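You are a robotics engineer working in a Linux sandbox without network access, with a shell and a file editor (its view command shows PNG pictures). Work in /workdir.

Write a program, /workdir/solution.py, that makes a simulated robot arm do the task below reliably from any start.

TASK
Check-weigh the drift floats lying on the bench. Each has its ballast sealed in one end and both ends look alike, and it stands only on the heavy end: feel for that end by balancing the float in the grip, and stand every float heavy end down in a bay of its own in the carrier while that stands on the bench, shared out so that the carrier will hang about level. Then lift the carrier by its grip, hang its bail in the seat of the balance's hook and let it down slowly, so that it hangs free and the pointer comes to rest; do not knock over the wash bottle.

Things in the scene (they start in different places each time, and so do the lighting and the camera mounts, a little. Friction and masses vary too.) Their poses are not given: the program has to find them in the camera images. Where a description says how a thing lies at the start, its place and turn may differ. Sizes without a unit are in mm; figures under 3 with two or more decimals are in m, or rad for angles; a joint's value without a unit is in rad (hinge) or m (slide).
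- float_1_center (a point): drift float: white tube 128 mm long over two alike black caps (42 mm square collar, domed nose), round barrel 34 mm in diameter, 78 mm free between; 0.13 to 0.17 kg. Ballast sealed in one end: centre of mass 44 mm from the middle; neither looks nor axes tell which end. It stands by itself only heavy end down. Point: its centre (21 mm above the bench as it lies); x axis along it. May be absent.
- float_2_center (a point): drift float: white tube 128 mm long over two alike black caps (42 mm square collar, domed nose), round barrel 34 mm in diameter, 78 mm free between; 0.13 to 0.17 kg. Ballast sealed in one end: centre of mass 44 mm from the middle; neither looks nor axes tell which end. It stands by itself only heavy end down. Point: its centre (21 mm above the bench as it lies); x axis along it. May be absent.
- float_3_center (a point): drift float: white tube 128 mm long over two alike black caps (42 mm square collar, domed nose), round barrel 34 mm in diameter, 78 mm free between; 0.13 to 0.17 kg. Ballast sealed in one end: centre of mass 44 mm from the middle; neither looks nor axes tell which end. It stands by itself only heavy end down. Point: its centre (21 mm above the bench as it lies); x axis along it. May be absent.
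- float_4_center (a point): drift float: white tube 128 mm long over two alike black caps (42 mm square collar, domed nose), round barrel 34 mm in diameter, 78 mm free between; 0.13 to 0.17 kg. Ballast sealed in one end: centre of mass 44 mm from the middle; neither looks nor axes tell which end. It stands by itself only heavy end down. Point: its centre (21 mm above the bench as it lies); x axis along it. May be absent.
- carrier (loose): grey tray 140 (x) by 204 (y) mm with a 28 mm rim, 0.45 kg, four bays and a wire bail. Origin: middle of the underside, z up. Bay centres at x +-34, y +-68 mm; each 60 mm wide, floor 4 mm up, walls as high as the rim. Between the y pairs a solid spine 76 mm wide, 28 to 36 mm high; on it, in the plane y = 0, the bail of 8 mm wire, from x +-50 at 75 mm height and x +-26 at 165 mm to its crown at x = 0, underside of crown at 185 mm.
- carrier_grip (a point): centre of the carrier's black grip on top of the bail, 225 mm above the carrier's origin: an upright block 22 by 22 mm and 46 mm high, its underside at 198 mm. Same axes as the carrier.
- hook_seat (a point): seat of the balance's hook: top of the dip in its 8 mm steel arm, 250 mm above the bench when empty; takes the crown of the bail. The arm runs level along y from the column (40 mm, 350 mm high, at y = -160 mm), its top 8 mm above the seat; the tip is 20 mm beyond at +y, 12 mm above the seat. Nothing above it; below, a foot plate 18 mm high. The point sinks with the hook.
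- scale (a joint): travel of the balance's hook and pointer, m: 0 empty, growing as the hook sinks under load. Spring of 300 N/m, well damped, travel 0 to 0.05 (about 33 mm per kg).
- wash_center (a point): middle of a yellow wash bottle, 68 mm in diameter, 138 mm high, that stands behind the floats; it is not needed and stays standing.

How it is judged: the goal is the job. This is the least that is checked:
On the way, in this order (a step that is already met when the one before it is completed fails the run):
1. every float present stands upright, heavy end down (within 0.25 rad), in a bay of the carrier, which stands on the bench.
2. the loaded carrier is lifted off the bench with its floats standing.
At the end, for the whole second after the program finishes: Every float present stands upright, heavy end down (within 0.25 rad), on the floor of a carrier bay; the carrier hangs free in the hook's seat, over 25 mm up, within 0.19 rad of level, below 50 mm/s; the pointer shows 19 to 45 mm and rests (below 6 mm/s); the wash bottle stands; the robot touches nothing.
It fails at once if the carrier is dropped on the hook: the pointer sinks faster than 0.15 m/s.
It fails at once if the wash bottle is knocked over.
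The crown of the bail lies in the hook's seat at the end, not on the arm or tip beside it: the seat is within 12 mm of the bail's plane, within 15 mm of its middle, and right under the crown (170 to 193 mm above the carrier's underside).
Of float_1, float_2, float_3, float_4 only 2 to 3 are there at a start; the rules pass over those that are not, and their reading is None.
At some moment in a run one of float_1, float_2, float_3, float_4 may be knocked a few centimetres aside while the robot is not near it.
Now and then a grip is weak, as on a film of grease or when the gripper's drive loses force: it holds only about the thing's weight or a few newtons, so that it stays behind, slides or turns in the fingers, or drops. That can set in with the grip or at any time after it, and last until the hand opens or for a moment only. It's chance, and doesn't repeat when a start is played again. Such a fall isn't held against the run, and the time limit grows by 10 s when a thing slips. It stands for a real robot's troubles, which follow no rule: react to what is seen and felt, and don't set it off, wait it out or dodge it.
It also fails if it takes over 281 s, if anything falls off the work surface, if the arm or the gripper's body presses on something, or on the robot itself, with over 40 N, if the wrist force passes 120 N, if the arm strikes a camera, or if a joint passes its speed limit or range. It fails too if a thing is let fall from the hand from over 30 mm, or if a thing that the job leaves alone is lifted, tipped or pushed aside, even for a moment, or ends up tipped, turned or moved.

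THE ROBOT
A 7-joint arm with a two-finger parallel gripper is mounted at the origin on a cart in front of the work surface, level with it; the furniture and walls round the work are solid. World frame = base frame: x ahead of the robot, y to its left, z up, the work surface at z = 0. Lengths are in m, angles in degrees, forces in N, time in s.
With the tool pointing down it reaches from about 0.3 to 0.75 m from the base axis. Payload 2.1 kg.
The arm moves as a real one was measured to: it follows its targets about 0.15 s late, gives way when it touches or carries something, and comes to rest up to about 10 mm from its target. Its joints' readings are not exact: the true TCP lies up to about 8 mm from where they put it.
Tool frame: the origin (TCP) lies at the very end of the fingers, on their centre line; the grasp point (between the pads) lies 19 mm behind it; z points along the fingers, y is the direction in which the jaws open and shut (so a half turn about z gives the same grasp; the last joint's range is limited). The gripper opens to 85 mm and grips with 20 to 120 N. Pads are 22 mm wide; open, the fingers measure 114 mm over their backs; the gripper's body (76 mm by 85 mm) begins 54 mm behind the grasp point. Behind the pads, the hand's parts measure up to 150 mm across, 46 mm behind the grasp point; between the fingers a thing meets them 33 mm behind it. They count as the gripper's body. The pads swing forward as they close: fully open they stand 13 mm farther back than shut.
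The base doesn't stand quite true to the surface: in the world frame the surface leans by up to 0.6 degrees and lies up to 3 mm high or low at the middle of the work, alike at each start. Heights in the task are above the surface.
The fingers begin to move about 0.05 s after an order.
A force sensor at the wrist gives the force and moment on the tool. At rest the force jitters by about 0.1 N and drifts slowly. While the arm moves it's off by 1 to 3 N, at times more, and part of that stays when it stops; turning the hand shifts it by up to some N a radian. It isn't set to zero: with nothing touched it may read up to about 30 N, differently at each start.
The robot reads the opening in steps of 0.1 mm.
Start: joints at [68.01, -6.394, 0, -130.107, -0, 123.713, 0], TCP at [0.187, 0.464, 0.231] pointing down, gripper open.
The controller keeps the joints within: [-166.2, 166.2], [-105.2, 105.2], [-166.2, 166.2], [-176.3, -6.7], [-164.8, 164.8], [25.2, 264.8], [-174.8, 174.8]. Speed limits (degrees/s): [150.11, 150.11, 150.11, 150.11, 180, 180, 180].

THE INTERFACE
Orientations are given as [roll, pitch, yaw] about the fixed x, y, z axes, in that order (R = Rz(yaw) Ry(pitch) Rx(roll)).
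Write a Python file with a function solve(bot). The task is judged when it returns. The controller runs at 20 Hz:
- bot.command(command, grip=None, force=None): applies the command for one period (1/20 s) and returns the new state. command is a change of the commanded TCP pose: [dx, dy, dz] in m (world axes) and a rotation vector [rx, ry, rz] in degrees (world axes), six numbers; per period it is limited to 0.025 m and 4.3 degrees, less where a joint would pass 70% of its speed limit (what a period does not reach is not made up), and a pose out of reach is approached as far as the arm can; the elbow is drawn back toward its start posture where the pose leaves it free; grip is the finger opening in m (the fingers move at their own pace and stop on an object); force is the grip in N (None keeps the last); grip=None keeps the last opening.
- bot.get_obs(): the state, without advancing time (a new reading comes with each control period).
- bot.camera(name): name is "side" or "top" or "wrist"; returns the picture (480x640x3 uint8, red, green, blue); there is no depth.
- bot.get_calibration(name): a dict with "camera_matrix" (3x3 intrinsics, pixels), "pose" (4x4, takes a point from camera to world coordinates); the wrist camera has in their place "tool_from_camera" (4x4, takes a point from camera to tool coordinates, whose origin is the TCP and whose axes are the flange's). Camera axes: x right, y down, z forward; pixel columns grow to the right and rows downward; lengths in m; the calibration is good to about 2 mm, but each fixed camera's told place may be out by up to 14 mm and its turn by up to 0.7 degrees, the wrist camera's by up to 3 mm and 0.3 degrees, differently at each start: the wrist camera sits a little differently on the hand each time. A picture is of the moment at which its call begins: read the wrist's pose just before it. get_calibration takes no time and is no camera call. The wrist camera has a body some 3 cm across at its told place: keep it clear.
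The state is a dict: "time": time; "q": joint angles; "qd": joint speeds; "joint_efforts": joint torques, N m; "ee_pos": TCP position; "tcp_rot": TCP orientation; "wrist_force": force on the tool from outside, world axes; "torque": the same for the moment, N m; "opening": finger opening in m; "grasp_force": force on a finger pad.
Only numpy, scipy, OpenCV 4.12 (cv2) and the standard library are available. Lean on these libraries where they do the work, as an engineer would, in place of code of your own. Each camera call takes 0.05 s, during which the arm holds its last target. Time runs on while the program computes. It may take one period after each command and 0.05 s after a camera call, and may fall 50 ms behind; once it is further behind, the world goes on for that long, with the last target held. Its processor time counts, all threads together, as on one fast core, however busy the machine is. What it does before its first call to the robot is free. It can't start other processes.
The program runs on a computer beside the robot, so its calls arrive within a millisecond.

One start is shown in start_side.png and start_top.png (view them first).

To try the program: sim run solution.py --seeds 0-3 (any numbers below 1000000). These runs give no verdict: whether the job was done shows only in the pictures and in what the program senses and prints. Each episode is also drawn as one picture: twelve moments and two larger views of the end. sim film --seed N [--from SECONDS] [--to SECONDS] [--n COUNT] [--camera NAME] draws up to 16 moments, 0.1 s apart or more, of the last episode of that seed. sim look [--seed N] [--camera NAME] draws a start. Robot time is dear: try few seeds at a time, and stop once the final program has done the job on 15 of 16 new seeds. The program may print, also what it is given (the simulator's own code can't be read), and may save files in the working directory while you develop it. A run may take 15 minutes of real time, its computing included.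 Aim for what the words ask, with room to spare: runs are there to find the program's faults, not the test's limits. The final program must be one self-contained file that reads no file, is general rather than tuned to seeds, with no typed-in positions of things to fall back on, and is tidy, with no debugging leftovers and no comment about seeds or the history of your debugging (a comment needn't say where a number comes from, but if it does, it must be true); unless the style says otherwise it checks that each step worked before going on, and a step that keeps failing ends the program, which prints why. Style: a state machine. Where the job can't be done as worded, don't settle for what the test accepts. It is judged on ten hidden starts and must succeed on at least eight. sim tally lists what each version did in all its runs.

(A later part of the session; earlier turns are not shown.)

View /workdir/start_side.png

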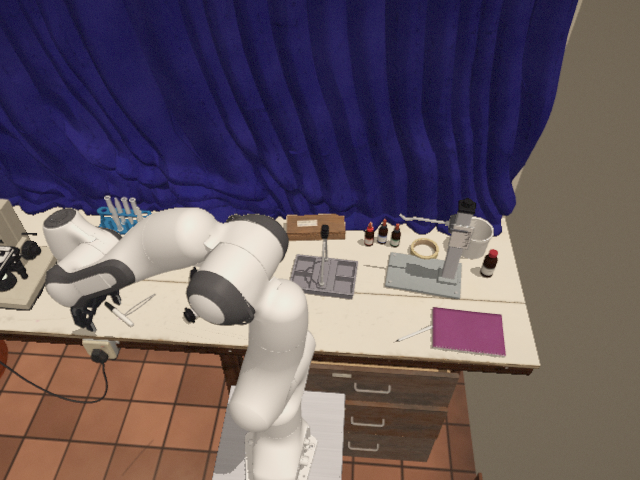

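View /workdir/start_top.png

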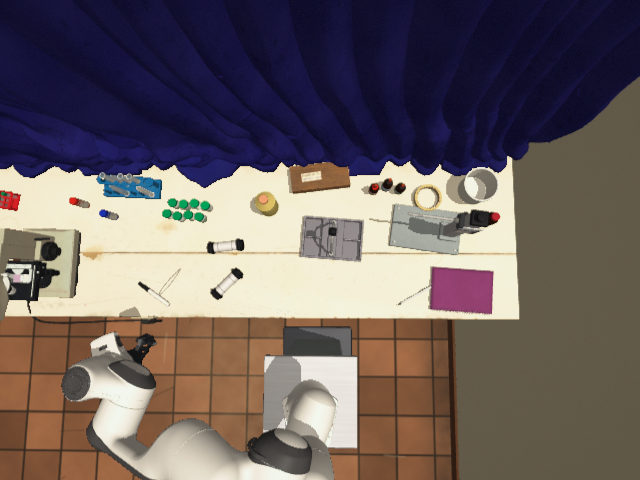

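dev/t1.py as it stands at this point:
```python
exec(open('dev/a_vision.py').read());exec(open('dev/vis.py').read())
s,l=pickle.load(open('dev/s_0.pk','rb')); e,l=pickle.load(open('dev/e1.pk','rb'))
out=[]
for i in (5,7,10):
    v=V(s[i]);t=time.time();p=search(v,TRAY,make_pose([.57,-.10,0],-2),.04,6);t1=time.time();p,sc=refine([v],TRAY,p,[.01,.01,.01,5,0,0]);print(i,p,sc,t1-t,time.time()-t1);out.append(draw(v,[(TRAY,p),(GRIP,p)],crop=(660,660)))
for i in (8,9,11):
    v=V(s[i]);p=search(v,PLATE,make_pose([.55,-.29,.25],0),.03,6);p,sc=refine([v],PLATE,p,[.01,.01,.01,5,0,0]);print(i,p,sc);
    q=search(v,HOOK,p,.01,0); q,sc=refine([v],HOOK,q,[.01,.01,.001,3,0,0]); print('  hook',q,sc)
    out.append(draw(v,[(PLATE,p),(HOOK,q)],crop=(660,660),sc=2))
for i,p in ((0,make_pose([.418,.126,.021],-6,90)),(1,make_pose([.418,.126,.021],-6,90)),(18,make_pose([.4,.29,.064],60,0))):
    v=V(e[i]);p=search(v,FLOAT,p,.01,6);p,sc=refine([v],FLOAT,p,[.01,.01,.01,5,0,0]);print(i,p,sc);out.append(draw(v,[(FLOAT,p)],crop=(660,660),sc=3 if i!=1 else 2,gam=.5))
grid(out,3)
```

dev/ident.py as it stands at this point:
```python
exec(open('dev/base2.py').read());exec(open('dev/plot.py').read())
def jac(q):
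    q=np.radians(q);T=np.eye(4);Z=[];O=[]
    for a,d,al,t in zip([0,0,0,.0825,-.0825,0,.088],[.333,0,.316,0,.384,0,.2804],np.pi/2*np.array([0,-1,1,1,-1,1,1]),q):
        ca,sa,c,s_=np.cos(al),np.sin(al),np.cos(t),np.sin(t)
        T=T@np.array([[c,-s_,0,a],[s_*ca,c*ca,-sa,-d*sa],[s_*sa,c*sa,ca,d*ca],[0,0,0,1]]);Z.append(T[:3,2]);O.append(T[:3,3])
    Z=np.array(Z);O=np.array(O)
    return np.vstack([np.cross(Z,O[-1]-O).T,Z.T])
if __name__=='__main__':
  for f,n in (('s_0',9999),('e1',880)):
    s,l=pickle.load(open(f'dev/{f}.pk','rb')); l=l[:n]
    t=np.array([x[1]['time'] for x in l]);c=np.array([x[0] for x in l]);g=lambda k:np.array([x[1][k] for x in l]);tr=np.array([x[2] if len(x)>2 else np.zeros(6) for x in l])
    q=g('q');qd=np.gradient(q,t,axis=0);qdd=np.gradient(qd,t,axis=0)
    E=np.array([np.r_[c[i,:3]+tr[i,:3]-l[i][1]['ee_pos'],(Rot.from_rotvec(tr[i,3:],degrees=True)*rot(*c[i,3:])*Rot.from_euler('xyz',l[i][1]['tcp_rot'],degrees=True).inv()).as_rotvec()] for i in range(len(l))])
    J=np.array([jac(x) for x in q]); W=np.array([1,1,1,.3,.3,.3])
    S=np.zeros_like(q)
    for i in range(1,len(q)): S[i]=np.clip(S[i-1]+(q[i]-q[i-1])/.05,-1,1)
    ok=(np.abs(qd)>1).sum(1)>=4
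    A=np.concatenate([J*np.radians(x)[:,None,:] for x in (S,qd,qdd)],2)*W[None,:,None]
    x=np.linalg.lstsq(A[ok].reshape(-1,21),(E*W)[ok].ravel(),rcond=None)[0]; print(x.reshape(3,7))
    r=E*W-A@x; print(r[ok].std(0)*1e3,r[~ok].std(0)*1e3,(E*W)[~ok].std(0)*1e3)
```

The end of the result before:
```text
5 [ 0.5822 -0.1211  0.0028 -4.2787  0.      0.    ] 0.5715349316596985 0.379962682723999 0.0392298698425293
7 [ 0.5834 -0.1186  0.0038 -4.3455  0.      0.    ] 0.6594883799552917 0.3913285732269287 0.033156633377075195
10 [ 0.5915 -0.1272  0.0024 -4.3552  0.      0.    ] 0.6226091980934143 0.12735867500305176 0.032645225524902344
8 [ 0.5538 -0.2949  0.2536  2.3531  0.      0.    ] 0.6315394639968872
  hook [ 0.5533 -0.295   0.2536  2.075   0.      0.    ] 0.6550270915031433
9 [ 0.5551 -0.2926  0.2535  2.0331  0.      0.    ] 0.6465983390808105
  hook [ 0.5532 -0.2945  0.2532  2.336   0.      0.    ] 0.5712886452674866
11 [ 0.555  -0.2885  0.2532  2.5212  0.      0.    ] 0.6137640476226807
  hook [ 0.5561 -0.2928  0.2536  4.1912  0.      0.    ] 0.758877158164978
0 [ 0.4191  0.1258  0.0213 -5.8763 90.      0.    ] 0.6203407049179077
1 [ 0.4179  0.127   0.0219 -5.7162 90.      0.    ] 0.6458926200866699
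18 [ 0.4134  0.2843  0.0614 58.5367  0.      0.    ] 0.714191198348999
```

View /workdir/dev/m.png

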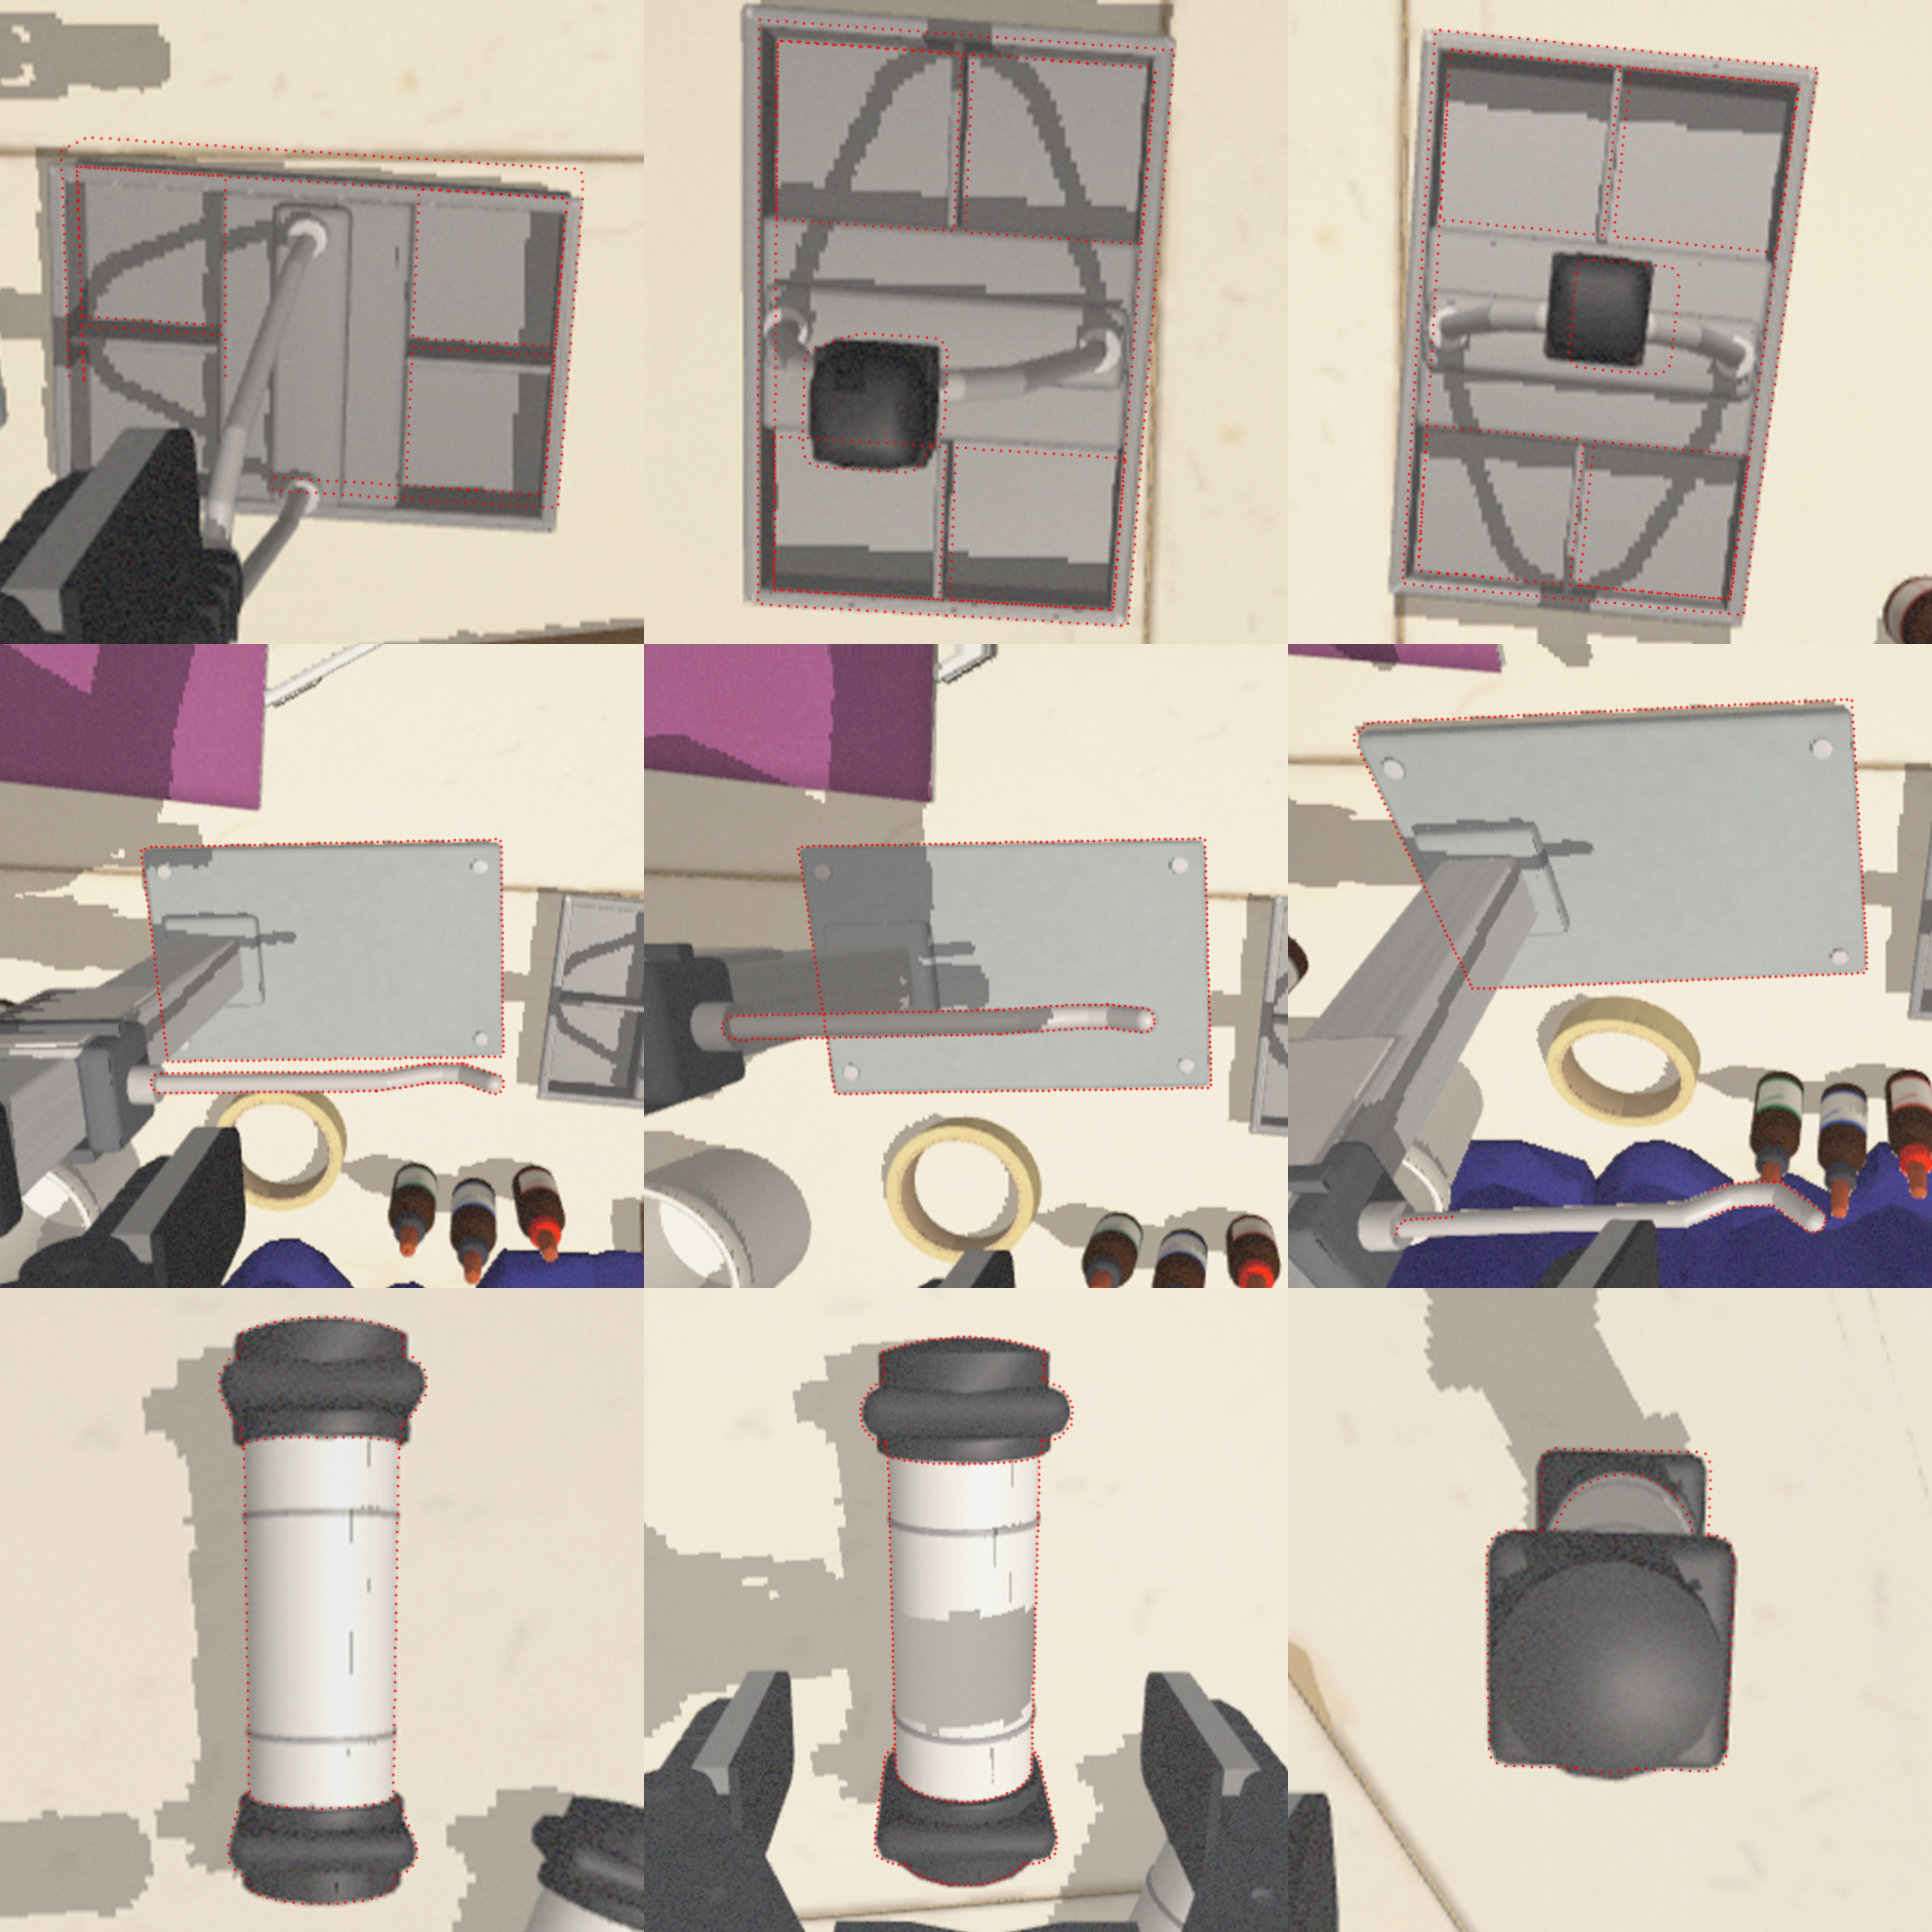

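```bash
cd /workdir; cat > dev/t2.py <<'E'
exec(open('dev/a_vision.py').read());exec(open('dev/vis.py').read())
s,l=pickle.load(open('dev/s_0.pk','rb'))
out=[]
for i,p in ((7,[.5855,-.1205,.003]),(10,[.5895,-.1265,.003]),(11,[.588,-.121,.003])):
    v=V(s[i]);p=make_pose(p,-4.3);R=turn(p).as_matrix();c=.00025
    A=np.zeros((4,3));A[:3,0]=R[:,0]*c;A[:3,1]=R[:,1]*c;A[:3,2]=place(p,[-.08,-.115,.028]);A[3,2]=1
    im=cv2.warpPerspective(v.image[...,::-1].copy(),v.projection@A,(640,920),flags=cv2.WARP_INVERSE_MAP|cv2.INTER_CUBIC);out.append(im)
    g=im.mean(2)
    from scipy.signal import find_peaks
    for nm,pr,o in (('x',g[730:800].mean(0),80),('y',g[:,380:480].mean(1),115)):
        d=np.gradient(np.log(pr)); k=find_peaks(np.abs(d),height=.012)[0]; print(i,nm,[(float(j/4-o),round(float(d[j]),2)) for j in k])
grid(out,3)
E
python3 dev/t2.py
```

View /workdir/dev/m.png

```text
7 x [(-79.75, -0.05), (-76.75, 0.07), (-71.75, -0.12), (-70.25, 0.04), (-67.75, -0.01), (-65.25, -0.2), (-63.5, 0.19), (-47.75, -0.02), (-10.25, -0.02), (-2.5, -0.21), (-1.25, 0.2), (2.0, -0.06), (3.25, 0.05), (26.75, -0.02), (60.5, 0.02), (62.0, -0.21), (63.25, -0.03), (64.0, 0.02), (65.75, -0.04), (66.75, 0.22), (69.5, -0.02), (71.0, -0.01), (72.25, -0.05), (73.5, 0.15), (74.75, -0.02)]
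7 y [(-114.25, -0.08), (-105.25, -0.04), (-103.75, 0.05), (-100.5, 0.01), (-98.5, -0.11), (-95.0, 0.08), (-93.25, -0.01), (-91.25, -0.01), (-48.0, -0.09), (-38.75, -0.02), (-36.75, 0.06), (-17.25, -0.07), (-13.5, 0.06), (-12.0, 0.04), (4.0, -0.35), (5.0, 0.08), (7.75, -0.03), (9.25, 0.02), (11.0, 0.02), (13.25, 0.03), (14.5, -0.02), (16.0, 0.03), (17.0, 0.02), (20.75, 0.02), (22.5, 0.03), (42.5, -0.03), (45.75, -0.03), (47.0, -0.05), (49.0, 0.21), (79.5, -0.07), (80.75, -0.06), (82.0, 0.01), (91.5, -0.04), (98.0, 0.1), (104.25, 0.04)]
10 x [(-79.25, -0.05), (-76.0, 0.05), (-72.5, -0.11), (-71.0, 0.04), (-68.75, -0.01), (-66.0, -0.18), (-64.25, -0.02), (-63.25, 0.21), (-47.0, -0.02), (-10.25, -0.02), (-2.75, -0.05), (-1.5, 0.07), (1.0, -0.07), (2.25, 0.05), (26.75, -0.02), (62.5, -0.17), (65.5, 0.19), (67.5, -0.01), (70.75, -0.04), (72.25, 0.11)]
10 y [(-108.25, -0.04), (-106.0, 0.04), (-103.25, 0.02), (-100.75, -0.08), (-97.5, 0.05), (-50.25, -0.06), (-41.25, -0.03), (-39.0, 0.06), (-19.5, -0.05), (-18.5, -0.06), (-16.25, 0.05), (-9.25, -0.02), (-0.25, -0.07), (2.0, 0.05), (11.0, -0.04), (12.75, 0.03), (29.75, 0.02), (33.25, -0.03), (34.75, 0.03), (77.75, -0.07), (89.5, -0.07), (94.75, 0.12), (98.75, 0.03), (101.25, 0.06)]
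11 x [(-77.25, -0.14), (-75.75, 0.02), (-70.5, 0.09), (-67.5, -0.03), (-64.5, -0.07), (-62.25, 0.01), (-56.75, -0.02), (-19.25, -0.01), (-11.75, -0.03), (0.75, 0.09), (4.0, -0.07), (51.75, -0.01), (52.75, -0.01), (69.25, 0.02), (76.5, 0.02)]
11 y [(-104.75, -0.07), (-103.0, 0.07), (-99.25, 0.01), (-98.0, -0.03), (-96.75, 0.01), (-87.75, -0.01), (-54.0, -0.07), (-43.5, -0.05), (-37.0, 0.06), (-15.5, -0.07), (-13.5, -0.05), (-11.5, 0.05), (-7.75, 0.03), (73.0, -0.08), (85.0, -0.05), (99.25, 0.1), (105.5, 0.07)]
```

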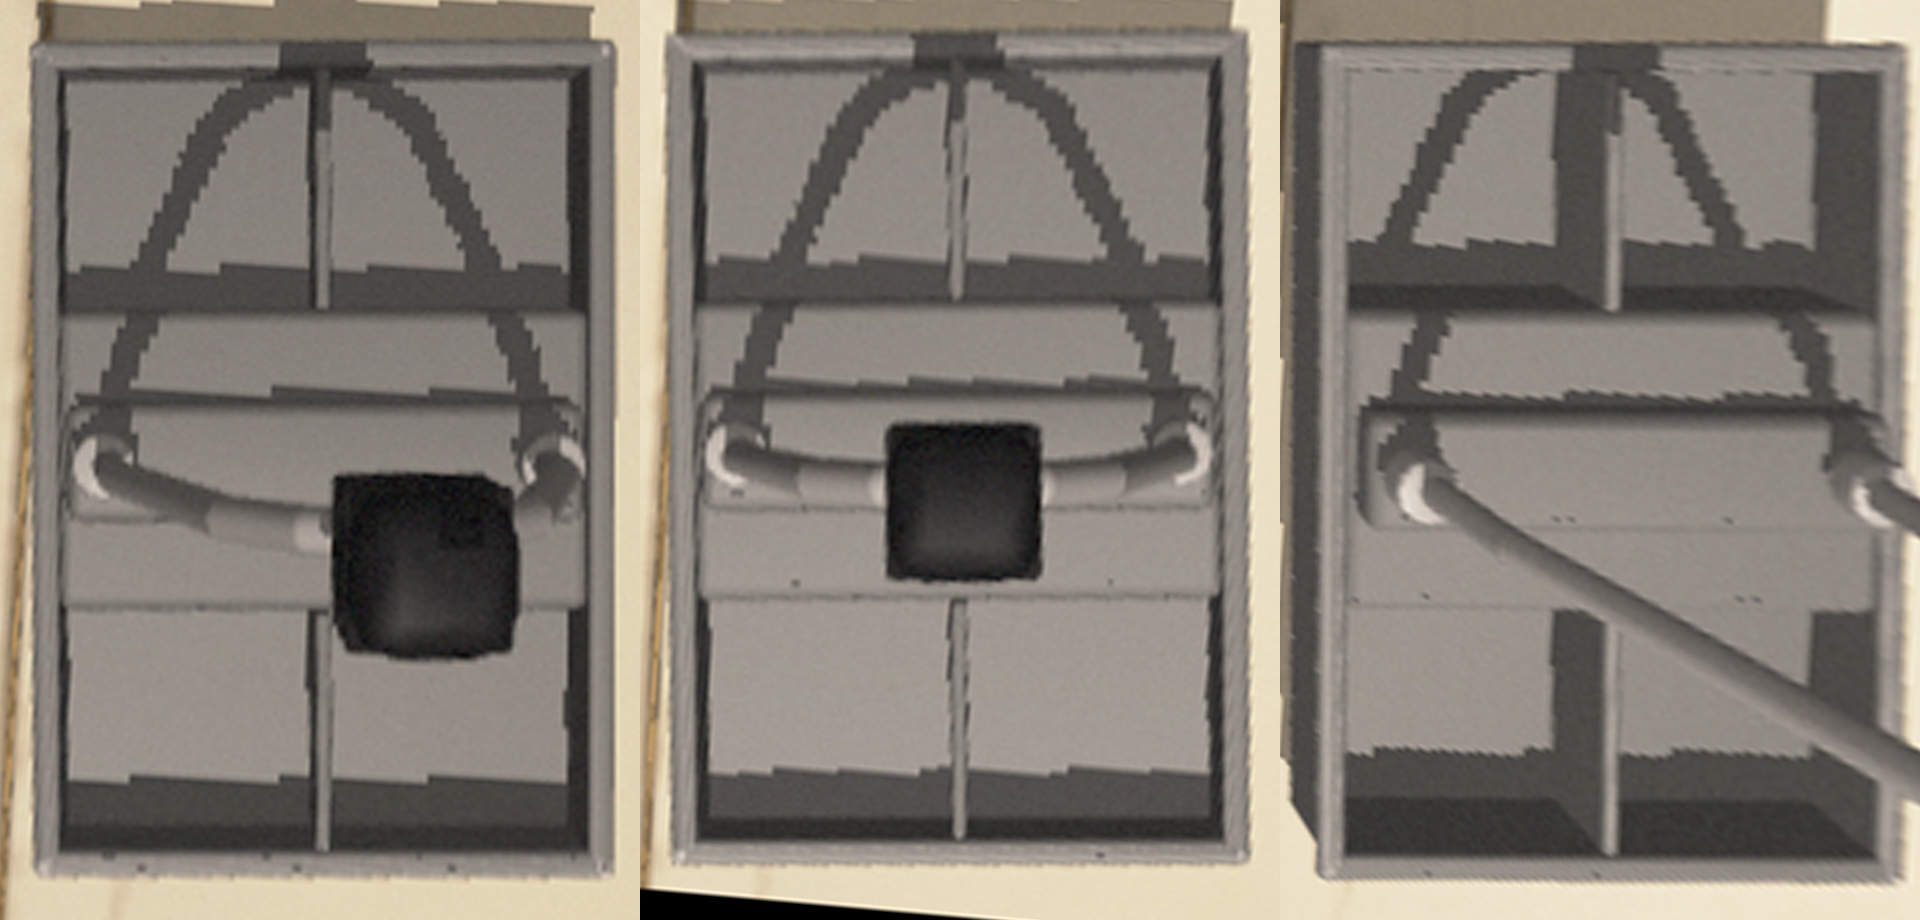

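```bash
cd /workdir; python3 - <<'E'
s=open('dev/a_vision.py').read()
a=s.index('TRAY = [');b=s.index('GRIP = ')
s=s[:a]+'''TRAY = [part(box((-72.3, 72.3), (-104.3, 104.3), (27,)) + box((-70, 70), (-102, 102), (0,)),
             solid=False)] + [
        part(box((1.5 * sx, 66 * sx), (37.5 * sy, 98 * sy), (28,)), solid=False)
        for sx, sy in product((-1, 1), repeat=2)]
'''+s[b:]
open('dev/a_vision.py','w').write(s)
E
python3 dev/t1.py | head -3
cat > dev/t3.py <<'E'
exec(open('dev/a_vision.py').read());exec(open('dev/vis.py').read())
out=[]
for f in sorted(glob.glob('dev/top/*.pk')):
    v=V(pickle.load(open(f,'rb'))[0][0]); t=time.time()
    B=find_bench(v); on=lambda P: ndimage.map_coordinates(B,((P[:,:2]-PLAN_CORNER)/PLAN_CELL).T,order=0)>.06
    c,sc=find_grey_slab(v,TRAY,0,on); t1=time.time()
    h,sh=find_grey_slab(v,PLATE,.25,lambda P: on(P)&(np.hypot(*(P-c[:3])[:,:2].T)>.17)); t2=time.time(); b=find_bottle(v)
    F=[]
    print(c[:4],round(sc,2),h[:4],round(sh,2),b[:2],round(t1-t,2),round(t2-t1,2),round(apart(c,h),3))
    im=draw(v,[(TRAY,c),(PLATE,h),([part(ring(34,80))],make_pose(b))],sc=1,gam=1)[140:330,130:530]; out.append(im)
grid(out,4)
s,l=pickle.load(open('dev/s_0.pk','rb')); e,l=pickle.load(open('dev/e1.pk','rb'))
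FLOAT_MATCH=.25
for x in s[3:9]+e[17:19]:
    v=V(x);t=time.time();F=find_floats(v,0);print(round(time.time()-t,2),[(p[:5].round(3),round(match(v,FLOAT,p),2)) for p in F])
E
python3 dev/t3.py
```

View /workdir/dev/m.png

```text
5 [ 0.5893 -0.1237  0.0064 -4.4806  0.      0.    ] 0.6164554357528687 0.21987676620483398 0.022711515426635742
7 [ 0.5862 -0.1207  0.0056 -4.4171  0.      0.    ] 0.6341205835342407 0.17150449752807617 0.0255126953125
10 [ 0.5889 -0.1291  0.0038 -4.5151  0.      0.    ] 0.6166576147079468 0.08956503868103027 0.024359464645385742
[ 0.6068 -0.0838  0.      3.2317] 0.52 [ 0.5776 -0.2911  0.25    1.6269] 0.63 [0.7565 0.165 ] 0.41 0.1 0.209
[ 0.5542 -0.0643  0.     -5.9194] 0.53 [ 0.5619 -0.2876  0.25    2.0236] 0.67 [0.6985 0.1605] 0.52 0.11 0.223
[  0.5706  -0.0819   0.     -22.327 ] 0.55 [ 0.5783 -0.3155  0.25    0.3874] 0.65 [0.698 0.198] 0.33 0.1 0.234
[ 0.5659 -0.1287  0.      3.8579] 0.57 [ 0.5868 -0.3425  0.25   -5.1377] 0.57 [0.698  0.2235] 0.78 0.25 0.215
[ 0.5964 -0.0646  0.     19.779 ] 0.57 [ 0.5772 -0.2905  0.25   -3.8772] 0.67 [0.6695 0.2475] 0.35 0.11 0.227
[ 0.5818 -0.0976  0.     11.3796] 0.57 [ 0.5849 -0.3008  0.25    0.6291] 0.67 [0.734 0.156] 0.35 0.13 0.203
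[ 0.5957 -0.0706  0.     -6.657 ] 0.54 [ 0.5268 -0.3009  0.25    7.464 ] 0.58 [0.701 0.144] 0.46 0.14 0.24
[ 0.5798 -0.114   0.      0.578 ] 0.56 [ 0.5593 -0.2758  0.25    0.2408] 0.58 [0.6931 0.1931] 0.37 0.09 0.163
[ 0.5449 -0.0443  0.     -2.0886] 0.58 [ 0.5508 -0.3025  0.25   -1.0971] 0.66 [0.6965 0.1485] 0.31 0.1 0.258
[  0.5769  -0.0711   0.     -15.499 ] 0.56 [ 0.5758 -0.3342  0.25   -2.2734] 0.56 [0.7132 0.1145] 0.31 0.09 0.263
[ 0.5392 -0.0374  0.     11.2143] 0.53 [ 0.5565 -0.257   0.25    1.808 ] 0.62 [0.7145 0.2175] 0.31 0.1 0.22
[  0.5649  -0.1022   0.     -11.791 ] 0.53 [ 0.5746 -0.2988  0.25   -5.4417] 0.59 [0.716  0.1365] 0.38 0.11 0.197
[ 0.5659 -0.0219  0.     -2.684 ] 0.5 [ 0.5605 -0.3257  0.25    4.7805] 0.64 [0.6809 0.1892] 0.32 0.1 0.304
[ 0.5677 -0.0905  0.     -3.9892] 0.49 [ 0.5476 -0.2661  0.25    6.7933] 0.54 [0.6743 0.1211] 0.37 0.11 0.177
[ 0.5933 -0.1099  0.     -3.643 ] 0.54 [ 0.5598 -0.2821  0.25    3.3535] 0.63 [0.6788 0.1581] 0.66 0.21 0.175
[ 0.5625 -0.1394  0.     -6.7538] 0.46 [ 0.5545 -0.3075  0.25   -2.1937] 0.65 [0.7277 0.1431] 0.6 0.15 0.168
[ 0.5665 -0.1391  0.     -1.9248] 0.56 [ 0.5472 -0.3206  0.25    7.7875] 0.64 [0.722 0.213] 0.39 0.13 0.182
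[ 0.5558 -0.0017  0.     13.5433] 0.56 [ 0.5277 -0.2579  0.25    5.9089] 0.57 [0.6815 0.1755] 0.33 0.1 0.258
[  0.5833  -0.0323   0.     -10.0117] 0.54 [ 0.5461 -0.3068  0.25    6.2598] 0.65 [0.7265 0.15  ] 0.35 0.1 0.277
[ 0.6021 -0.1012  0.      3.0479] 0.52 [ 0.5559 -0.2709  0.25    1.5448] 0.67 [0.7089 0.1344] 0.39 0.1 0.176
[ 0.5959 -0.0432  0.      8.4801] 0.6 [ 0.5264 -0.3182  0.25    5.7611] 0.59 [0.7205 0.1545] 0.54 0.13 0.284
[ 0.5843 -0.0891  0.     -4.2249] 0.54 [ 0.5368 -0.2746  0.25    7.3283] 0.65 [0.703  0.1495] 0.36 0.11 0.191
[ 0.5485 -0.0326  0.     -4.0899] 0.56 [ 0.5492 -0.3026  0.25    7.0041] 0.71 [0.6905 0.1545] 0.36 0.11 0.27
[ 0.5392 -0.039   0.     -5.8757] 0.53 [ 0.5592 -0.2778  0.25    8.1869] 0.7 [0.686  0.1875] 0.35 0.12 0.24
0.45 [(array([ 0.418,  0.127,  0.022, -6.695, 90.   ]), 0.62)]
0.68 [(array([ 0.419,  0.126,  0.022, -6.977, 90.   ]), 0.64), (array([  0.529,   0.17 ,   0.024, -25.805,  90.   ]), 0.6)]
0.9 [(array([  0.531,   0.166,   0.021, -25.417,  90.   ]), 0.6), (array([ 0.422,  0.121,  0.019, -5.654, 90.   ]), 0.6)]
2.22 [(array([ 0.419,  0.118,  0.018, -6.169, 90.   ]), 0.62), (array([  0.522,   0.151,   0.008, -25.439,  90.   ]), 0.36), (array([ 0.788,  0.042,  0.019,  5.293, 90.   ]), 0.26)]
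1.36 [(array([  0.527,   0.171,   0.018, -25.633,  90.   ]), 0.64), (array([ 0.592, -0.154,  0.007, -5.296, 90.   ]), 0.33), (array([ 0.611, -0.11 ,  0.075, -3.737,  0.   ]), 0.32), (array([ 0.616, -0.069,  0.065, -4.395,  0.   ]), 0.28), (array([ 0.543, -0.079,  0.021, 86.699, 90.   ]), 0.27)]
1.17 [(array([ 0.606, -0.149,  0.003, -4.384, 90.   ]), 0.39), (array([  0.751,  -0.278,   0.035, -93.253,  90.   ]), 0.37), (array([ 0.52 ,  0.115,  0.02 ,  4.693, 90.   ]), 0.33), (array([ 0.621, -0.58 ,  0.019, 86.52 , 90.   ]), 0.31), (array([ 0.537, -0.091,  0.021, 80.642, 90.   ]), 0.3), (array([ 0.751, -0.191,  0.02 , 68.898, 90.   ]), 0.26)]
0.54 [(array([  0.412,   0.284,   0.062, -31.881,   0.   ]), 0.79), (array([  0.523,   0.177,   0.024, -25.484,  90.   ]), 0.62)]
0.74 [(array([  0.523,   0.177,   0.024, -25.635,  90.   ]), 0.65), (array([  0.409,   0.278,   0.064, -31.627,   0.   ]), 0.35)]
```

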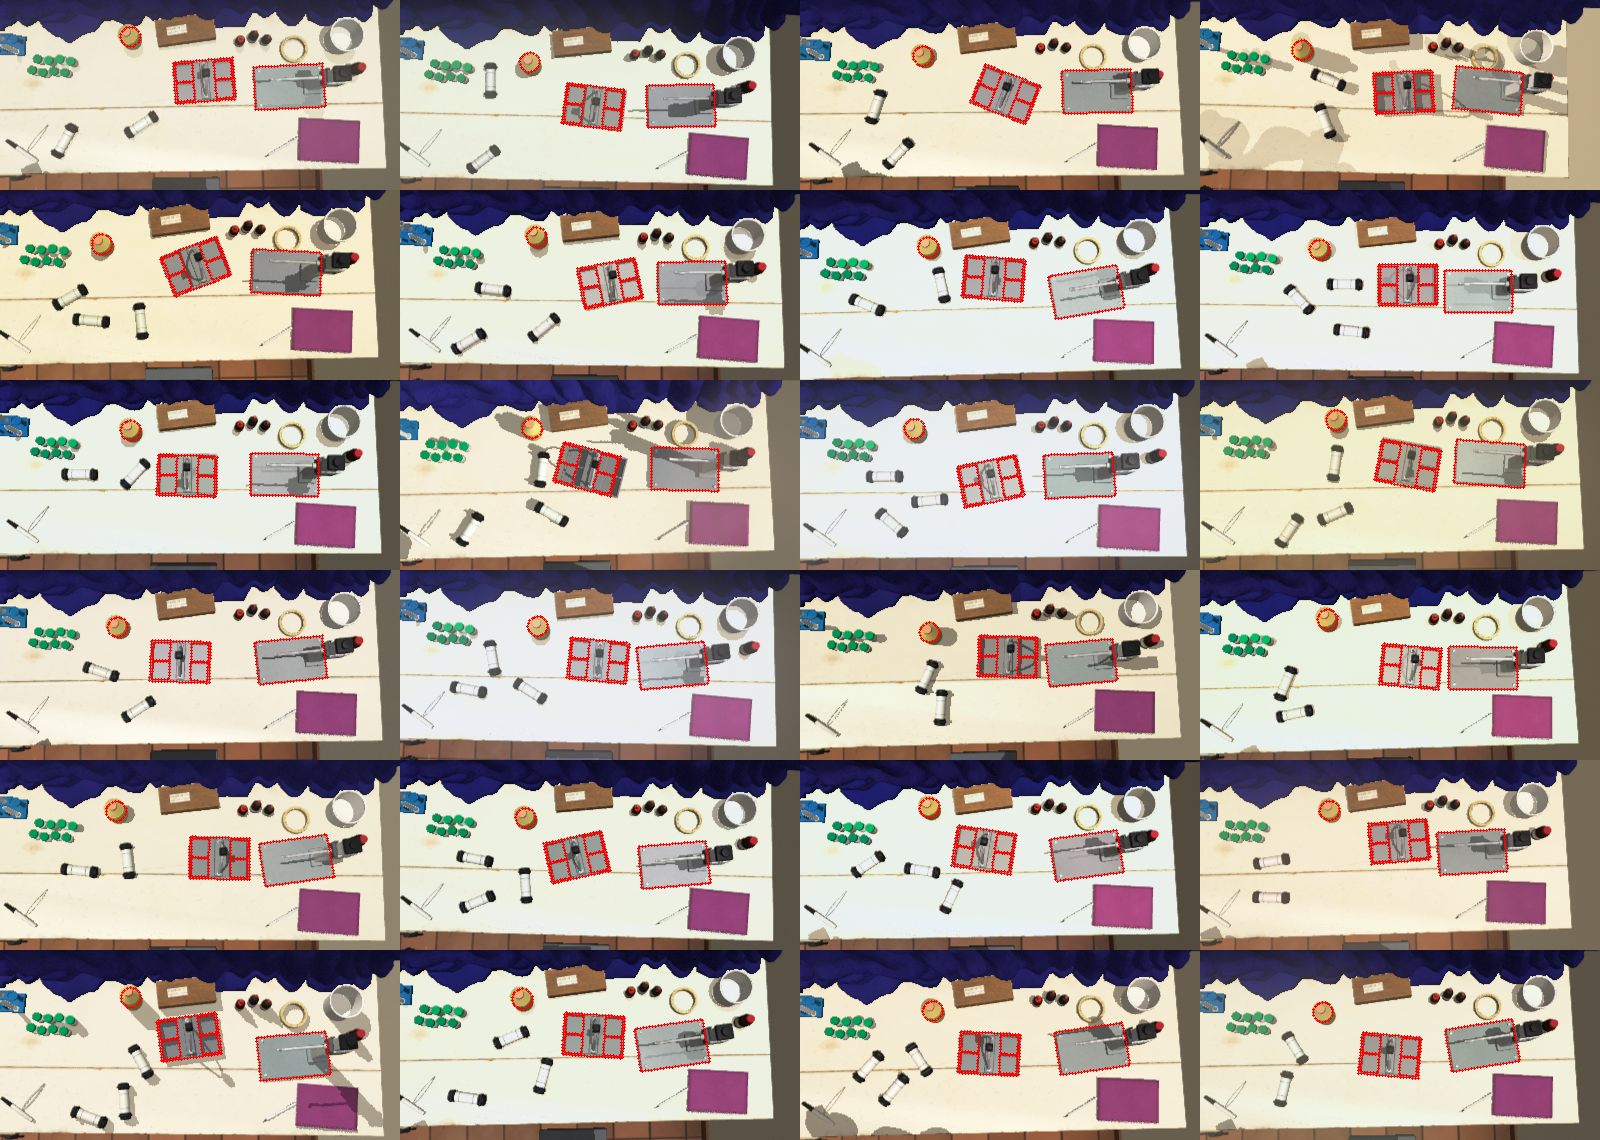

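```bash
cd /workdir; cat > dev/ik.py <<'E'
exec(open('dev/base2.py').read())
def fk(q):
    T=np.eye(4);Z=[];O=[]
    for a,d,al,t in zip([0,0,0,.0825,-.0825,0,.088],[.333,0,.316,0,.384,0,.2804],np.pi/2*np.array([0,-1,1,1,-1,1,1]),q):
        ca,sa,c,s_=np.cos(al),np.sin(al),np.cos(t),np.sin(t)
        T=T@np.array([[c,-s_,0,a],[s_*ca,c*ca,-sa,-d*sa],[s_*sa,c*sa,ca,d*ca],[0,0,0,1]]);Z.append(T[:3,2]);O.append(T[:3,3])
    Z=np.array(Z);O=np.array(O)
    return T,np.vstack([np.cross(Z,O[-1]-O).T,Z.T])
q0=np.radians([68,-6.4,0,-130,0,123.7,0])
def go(q,a,b,n=40,k=.03):
    mx=0
    for u in np.linspace(0,1,n):
        c=a+(b-a)*u; p=q.copy()
        for it in range(3):
            T,J=fk(q); e=np.r_[c[:3]-T[:3,3],(rot(*c[3:])*Rot.from_matrix(T[:3,:3]).inv()).as_rotvec()]; P=np.linalg.pinv(J)
            q=q+P@e+(np.eye(7)-P@J)@(q0-q)*k*(it==0)
        mx=max(mx,np.abs(q-p).max())
    return q,np.degrees(mx)*n
for r,az in ((.505,34),(.4,0),(.4,20),(.46,20),(.54,20)):
  for off in (116,100,85,70):
    for cam in (1,-1):
        y=az+off-(180 if cam>0 else 0); S=[r*np.cos(np.radians(az)),r*np.sin(np.radians(az))]
        a=np.array([.187,.464,.231,68,0]);b=np.array([*S,.01,y,0]);q,_=go(q0,a,b);c=np.array([*S,.01,y,35*cam]);q1,m1=go(q,b,c);d=np.array([*S,.06,y,-55*cam]);q2,m2=go(q1,c,d)
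        f=d.copy();f[:3]-=.07*rot(*d[3:]).as_matrix()[:,2]; q3,_=go(q2,d,f)
        print(r,az,off,cam,np.degrees(q1).round(),np.degrees(q2).round(),np.degrees(q3).round(),round(m1),round(m2))
E
python3 dev/ik.py
```

```text
0.505 34 116 1 [  33.   33.  -11. -114.   37.  116.   26.] [ 127.   53.  -68. -143.  -20.  159.  117.] [ 144.   60.  -74. -144.    7.  150.   97.] 54 174
0.505 34 116 -1 [  11.   33.   12. -115.   24.  122. -146.] [  70.   20.  -15. -137.  -75.  128.  -30.] [  72.   13.   -9. -139.  -68.  121.  -33.] 57 201
0.505 34 100 1 [  32.   29.  -11. -121.   47.  123.   32.] [ 113.   44.  -57. -131.  -25.  137.  127.] [ 124.   43.  -62. -128.  -18.  129.  122.] 63 158
0.505 34 100 -1 [   9.   29.   12. -123.   35.  130. -141.] [  71.   26.  -15. -127.  -57.  120.  -33.] [  72.   22.  -10. -125.  -52.  112.  -35.] 59 174
0.505 34 85 1 [  32.   25.  -11. -128.   57.  131.   36.] [ 102.   44.  -49. -119.  -19.  122.  130.] [ 105.   42.  -48. -113.  -18.  112.  129.] 68 159
0.505 34 85 -1 [   7.   25.   14. -130.   46.  138. -138.] [  69.   32.  -15. -116.  -43.  111.  -34.] [  71.   31.  -11. -111.  -40.  102.  -36.] 60 173
0.505 34 70 1 [  33.   22.  -10. -134.   70.  139.   39.] [  92.   48.  -43. -106.  -12.  108.  133.] [ 93.  48. -43. -97. -11.  98. 132.] 73 179
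0.505 34 70 -1 [   6.   22.   17. -135.   60.  147. -137.] [  66.   38.  -14. -105.  -32.  101.  -34.] [ 67.  39. -11. -95. -30.  92. -35.] 72 195
0.4 0 116 1 [  14.   23.  -27. -134.   44.  120.   16.] [  61.   12.  -33. -153.  -73.  128.  158.] [  61.    3.  -23. -154.  -64.  118.  153.] 87 335
0.4 0 116 -1 [   4.   21.  -17. -134.   40.  123. -161.] [  47.   10.  -20. -153.  -75.  126.  -22.] [  54.    3.  -16. -154.  -64.  118.  -26.] 80 318
0.4 0 100 1 [  13.   20.  -28. -140.   53.  126.   21.] [  67.   19.  -39. -145.  -52.  126.  152.] [  72.   14.  -36. -142.  -46.  115.  149.] 103 284
0.4 0 100 -1 [   5.   18.  -19. -140.   50.  128. -157.] [  51.   16.  -23. -144.  -56.  121.  -25.] [  55.   12.  -19. -141.  -49.  113.  -28.] 81 280
0.4 0 85 1 [  13.   16.  -28. -146.   64.  132.   25.] [  69.   27.  -42. -136.  -33.  121.  146.] [  81.   28.  -49. -131.  -25.  113.  141.] 113 269
0.4 0 85 -1 [   7.   15.  -21. -146.   62.  133. -154.] [  51.   22.  -25. -136.  -41.  116.  -28.] [  53.   20.  -21. -130.  -36.  106.  -30.] 85 275
0.4 0 70 1 [  15.   13.  -28. -151.   77.  138.   28.] [  66.   34.  -43. -127.  -18.  113.  143.] [  77.   39.  -52. -119.   -9.  104.  137.] 121 290
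0.4 0 70 -1 [  10.   12.  -23. -151.   76.  139. -152.] [  50.   28.  -27. -127.  -28.  109.  -29.] [  49.   27.  -22. -118.  -26.   99.  -30.] 101 299
0.4 20 116 1 [  27.   22.  -20. -134.   41.  122.   18.] [  68.   10.  -20. -153.  -75.  126.  158.] [  69.    3.  -11. -154.  -64.  118.  154.] 89 325
0.4 20 116 -1 [  15.   21.   -9. -135.   36.  125. -159.] [  57.   10.   -9. -153.  -76.  124.  -21.] [  64.    3.   -6. -154.  -64.  118.  -26.] 73 308
0.4 20 100 1 [  26.   19.  -21. -140.   51.  128.   23.] [  73.   17.  -25. -144.  -56.  122.  154.] [  77.   12.  -21. -141.  -48.  113.  151.] 104 282
0.4 20 100 -1 [  16.   18.  -11. -141.   48.  130. -155.] [  60.   16.  -12. -144.  -58.  119.  -24.] [  65.   11.   -9. -141.  -50.  111.  -27.] 87 274
0.4 20 85 1 [  26.   15.  -21. -146.   62.  133.   26.] [  75.   23.  -29. -136.  -39.  117.  151.] [  83.   21.  -31. -130.  -33.  108.  148.] 113 273
0.4 20 85 -1 [  17.   15.  -12. -146.   60.  135. -153.] [  61.   21.  -15. -135.  -44.  113.  -26.] [  64.   19.  -12. -129.  -39.  105.  -28.] 95 274
0.4 20 70 1 [  27.   12.  -20. -151.   76.  140.   28.] [  74.   29.  -31. -127.  -26.  110.  149.] [  85.   31.  -39. -119.  -18.  102.  144.] 121 298
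0.4 20 70 -1 [  20.   12.  -13. -151.   75.  141. -152.] [  60.   26.  -17. -126.  -32.  107.  -26.] [  61.   26.  -13. -118.  -29.   98.  -27.] 108 304
0.46 20 116 1 [  25.   28.  -18. -123.   40.  118.   22.] [ 119.   49.  -70. -150.  -26.  159.  123.] [ 139.   59.  -76. -151.    9.  149.   98.] 64 215
0.46 20 116 -1 [   7.   27.   -0. -124.   32.  122. -153.] [  63.   16.  -19. -144.  -75.  128.  -26.] [  65.    9.  -12. -145.  -66.  120.  -30.] 64 241
0.46 20 100 1 [  24.   25.  -18. -130.   50.  124.   27.] [ 105.   40.  -60. -138.  -28.  138.  131.] [ 120.   43.  -68. -136.  -14.  130.  122.] 75 191
0.46 20 100 -1 [   7.   23.   -1. -130.   43.  129. -149.] [  64.   22.  -20. -135.  -56.  121.  -30.] [  65.   18.  -14. -132.  -51.  113.  -32.] 66 209
0.46 20 85 1 [  24.   21.  -18. -136.   61.  131.   31.] [  94.   41.  -52. -127.  -20.  124.  133.] [ 101.   40.  -55. -121.  -15.  114.  130.] 81 189
0.46 20 85 -1 [   8.   20.   -1. -137.   55.  136. -146.] [  63.   28.  -20. -125.  -42.  114.  -32.] [  63.   26.  -15. -119.  -39.  104.  -33.] 70 206
0.46 20 70 1 [  26.   18.  -17. -142.   73.  138.   34.] [  85.   44.  -47. -116.  -11.  111.  135.] [  88.   45.  -48. -107.   -9.  101.  133.] 87 208
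0.46 20 70 -1 [   9.   17.   -1. -142.   70.  142. -145.] [  60.   34.  -21. -115.  -30.  105.  -32.] [  59.   34.  -15. -106.  -28.   95.  -33.] 84 227
0.54 20 116 1 [  22.   38.  -15. -105.   39.  112.   27.] [ 111.   61.  -66. -138.   -1.  160.  101.] [ 125.   64.  -73. -139.   13.  150.   91.] 44 145
0.54 20 116 -1 [   1.   37.    8. -107.   25.  118. -144.] [  65.   25.  -27. -132.  -71.  133.  -34.] [  65.   18.  -18. -133.  -66.  124.  -37.] 56 182
0.54 20 100 1 [  21.   33.  -15. -114.   48.  120.   33.] [ 101.   55.  -61. -125.   -9.  139.  114.] [ 110.   54.  -66. -123.   -5.  130.  111.] 53 128
0.54 20 100 -1 [  -1.   32.    9. -115.   35.  127. -139.] [  63.   31.  -24. -121.  -52.  123.  -38.] [  64.   27.  -18. -119.  -49.  114.  -40.] 58 154
0.54 20 85 1 [  22.   30.  -15. -121.   58.  128.   38.] [  90.   54.  -54. -112.   -9.  122.  121.] [  92.   51.  -54. -106.  -10.  112.  122.] 58 133
0.54 20 85 -1 [  -2.   29.   10. -123.   46.  136. -136.] [  60.   37.  -22. -110.  -39.  112.  -40.] [  61.   36.  -17. -104.  -37.  103.  -40.] 56 152
0.54 20 70 1 [  23.   26.  -14. -128.   69.  136.   41.] [ 79.  56. -48. -98.  -5. 106. 127.] [ 78.  55. -46. -87.  -6.  95. 127.] 63 153
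0.54 20 70 -1 [  -3.   26.   13. -129.   58.  145. -133.] [ 56.  44. -20. -97. -28. 100. -39.] [ 56.  45. -16. -86. -27.  90. -40.] 63 173
```

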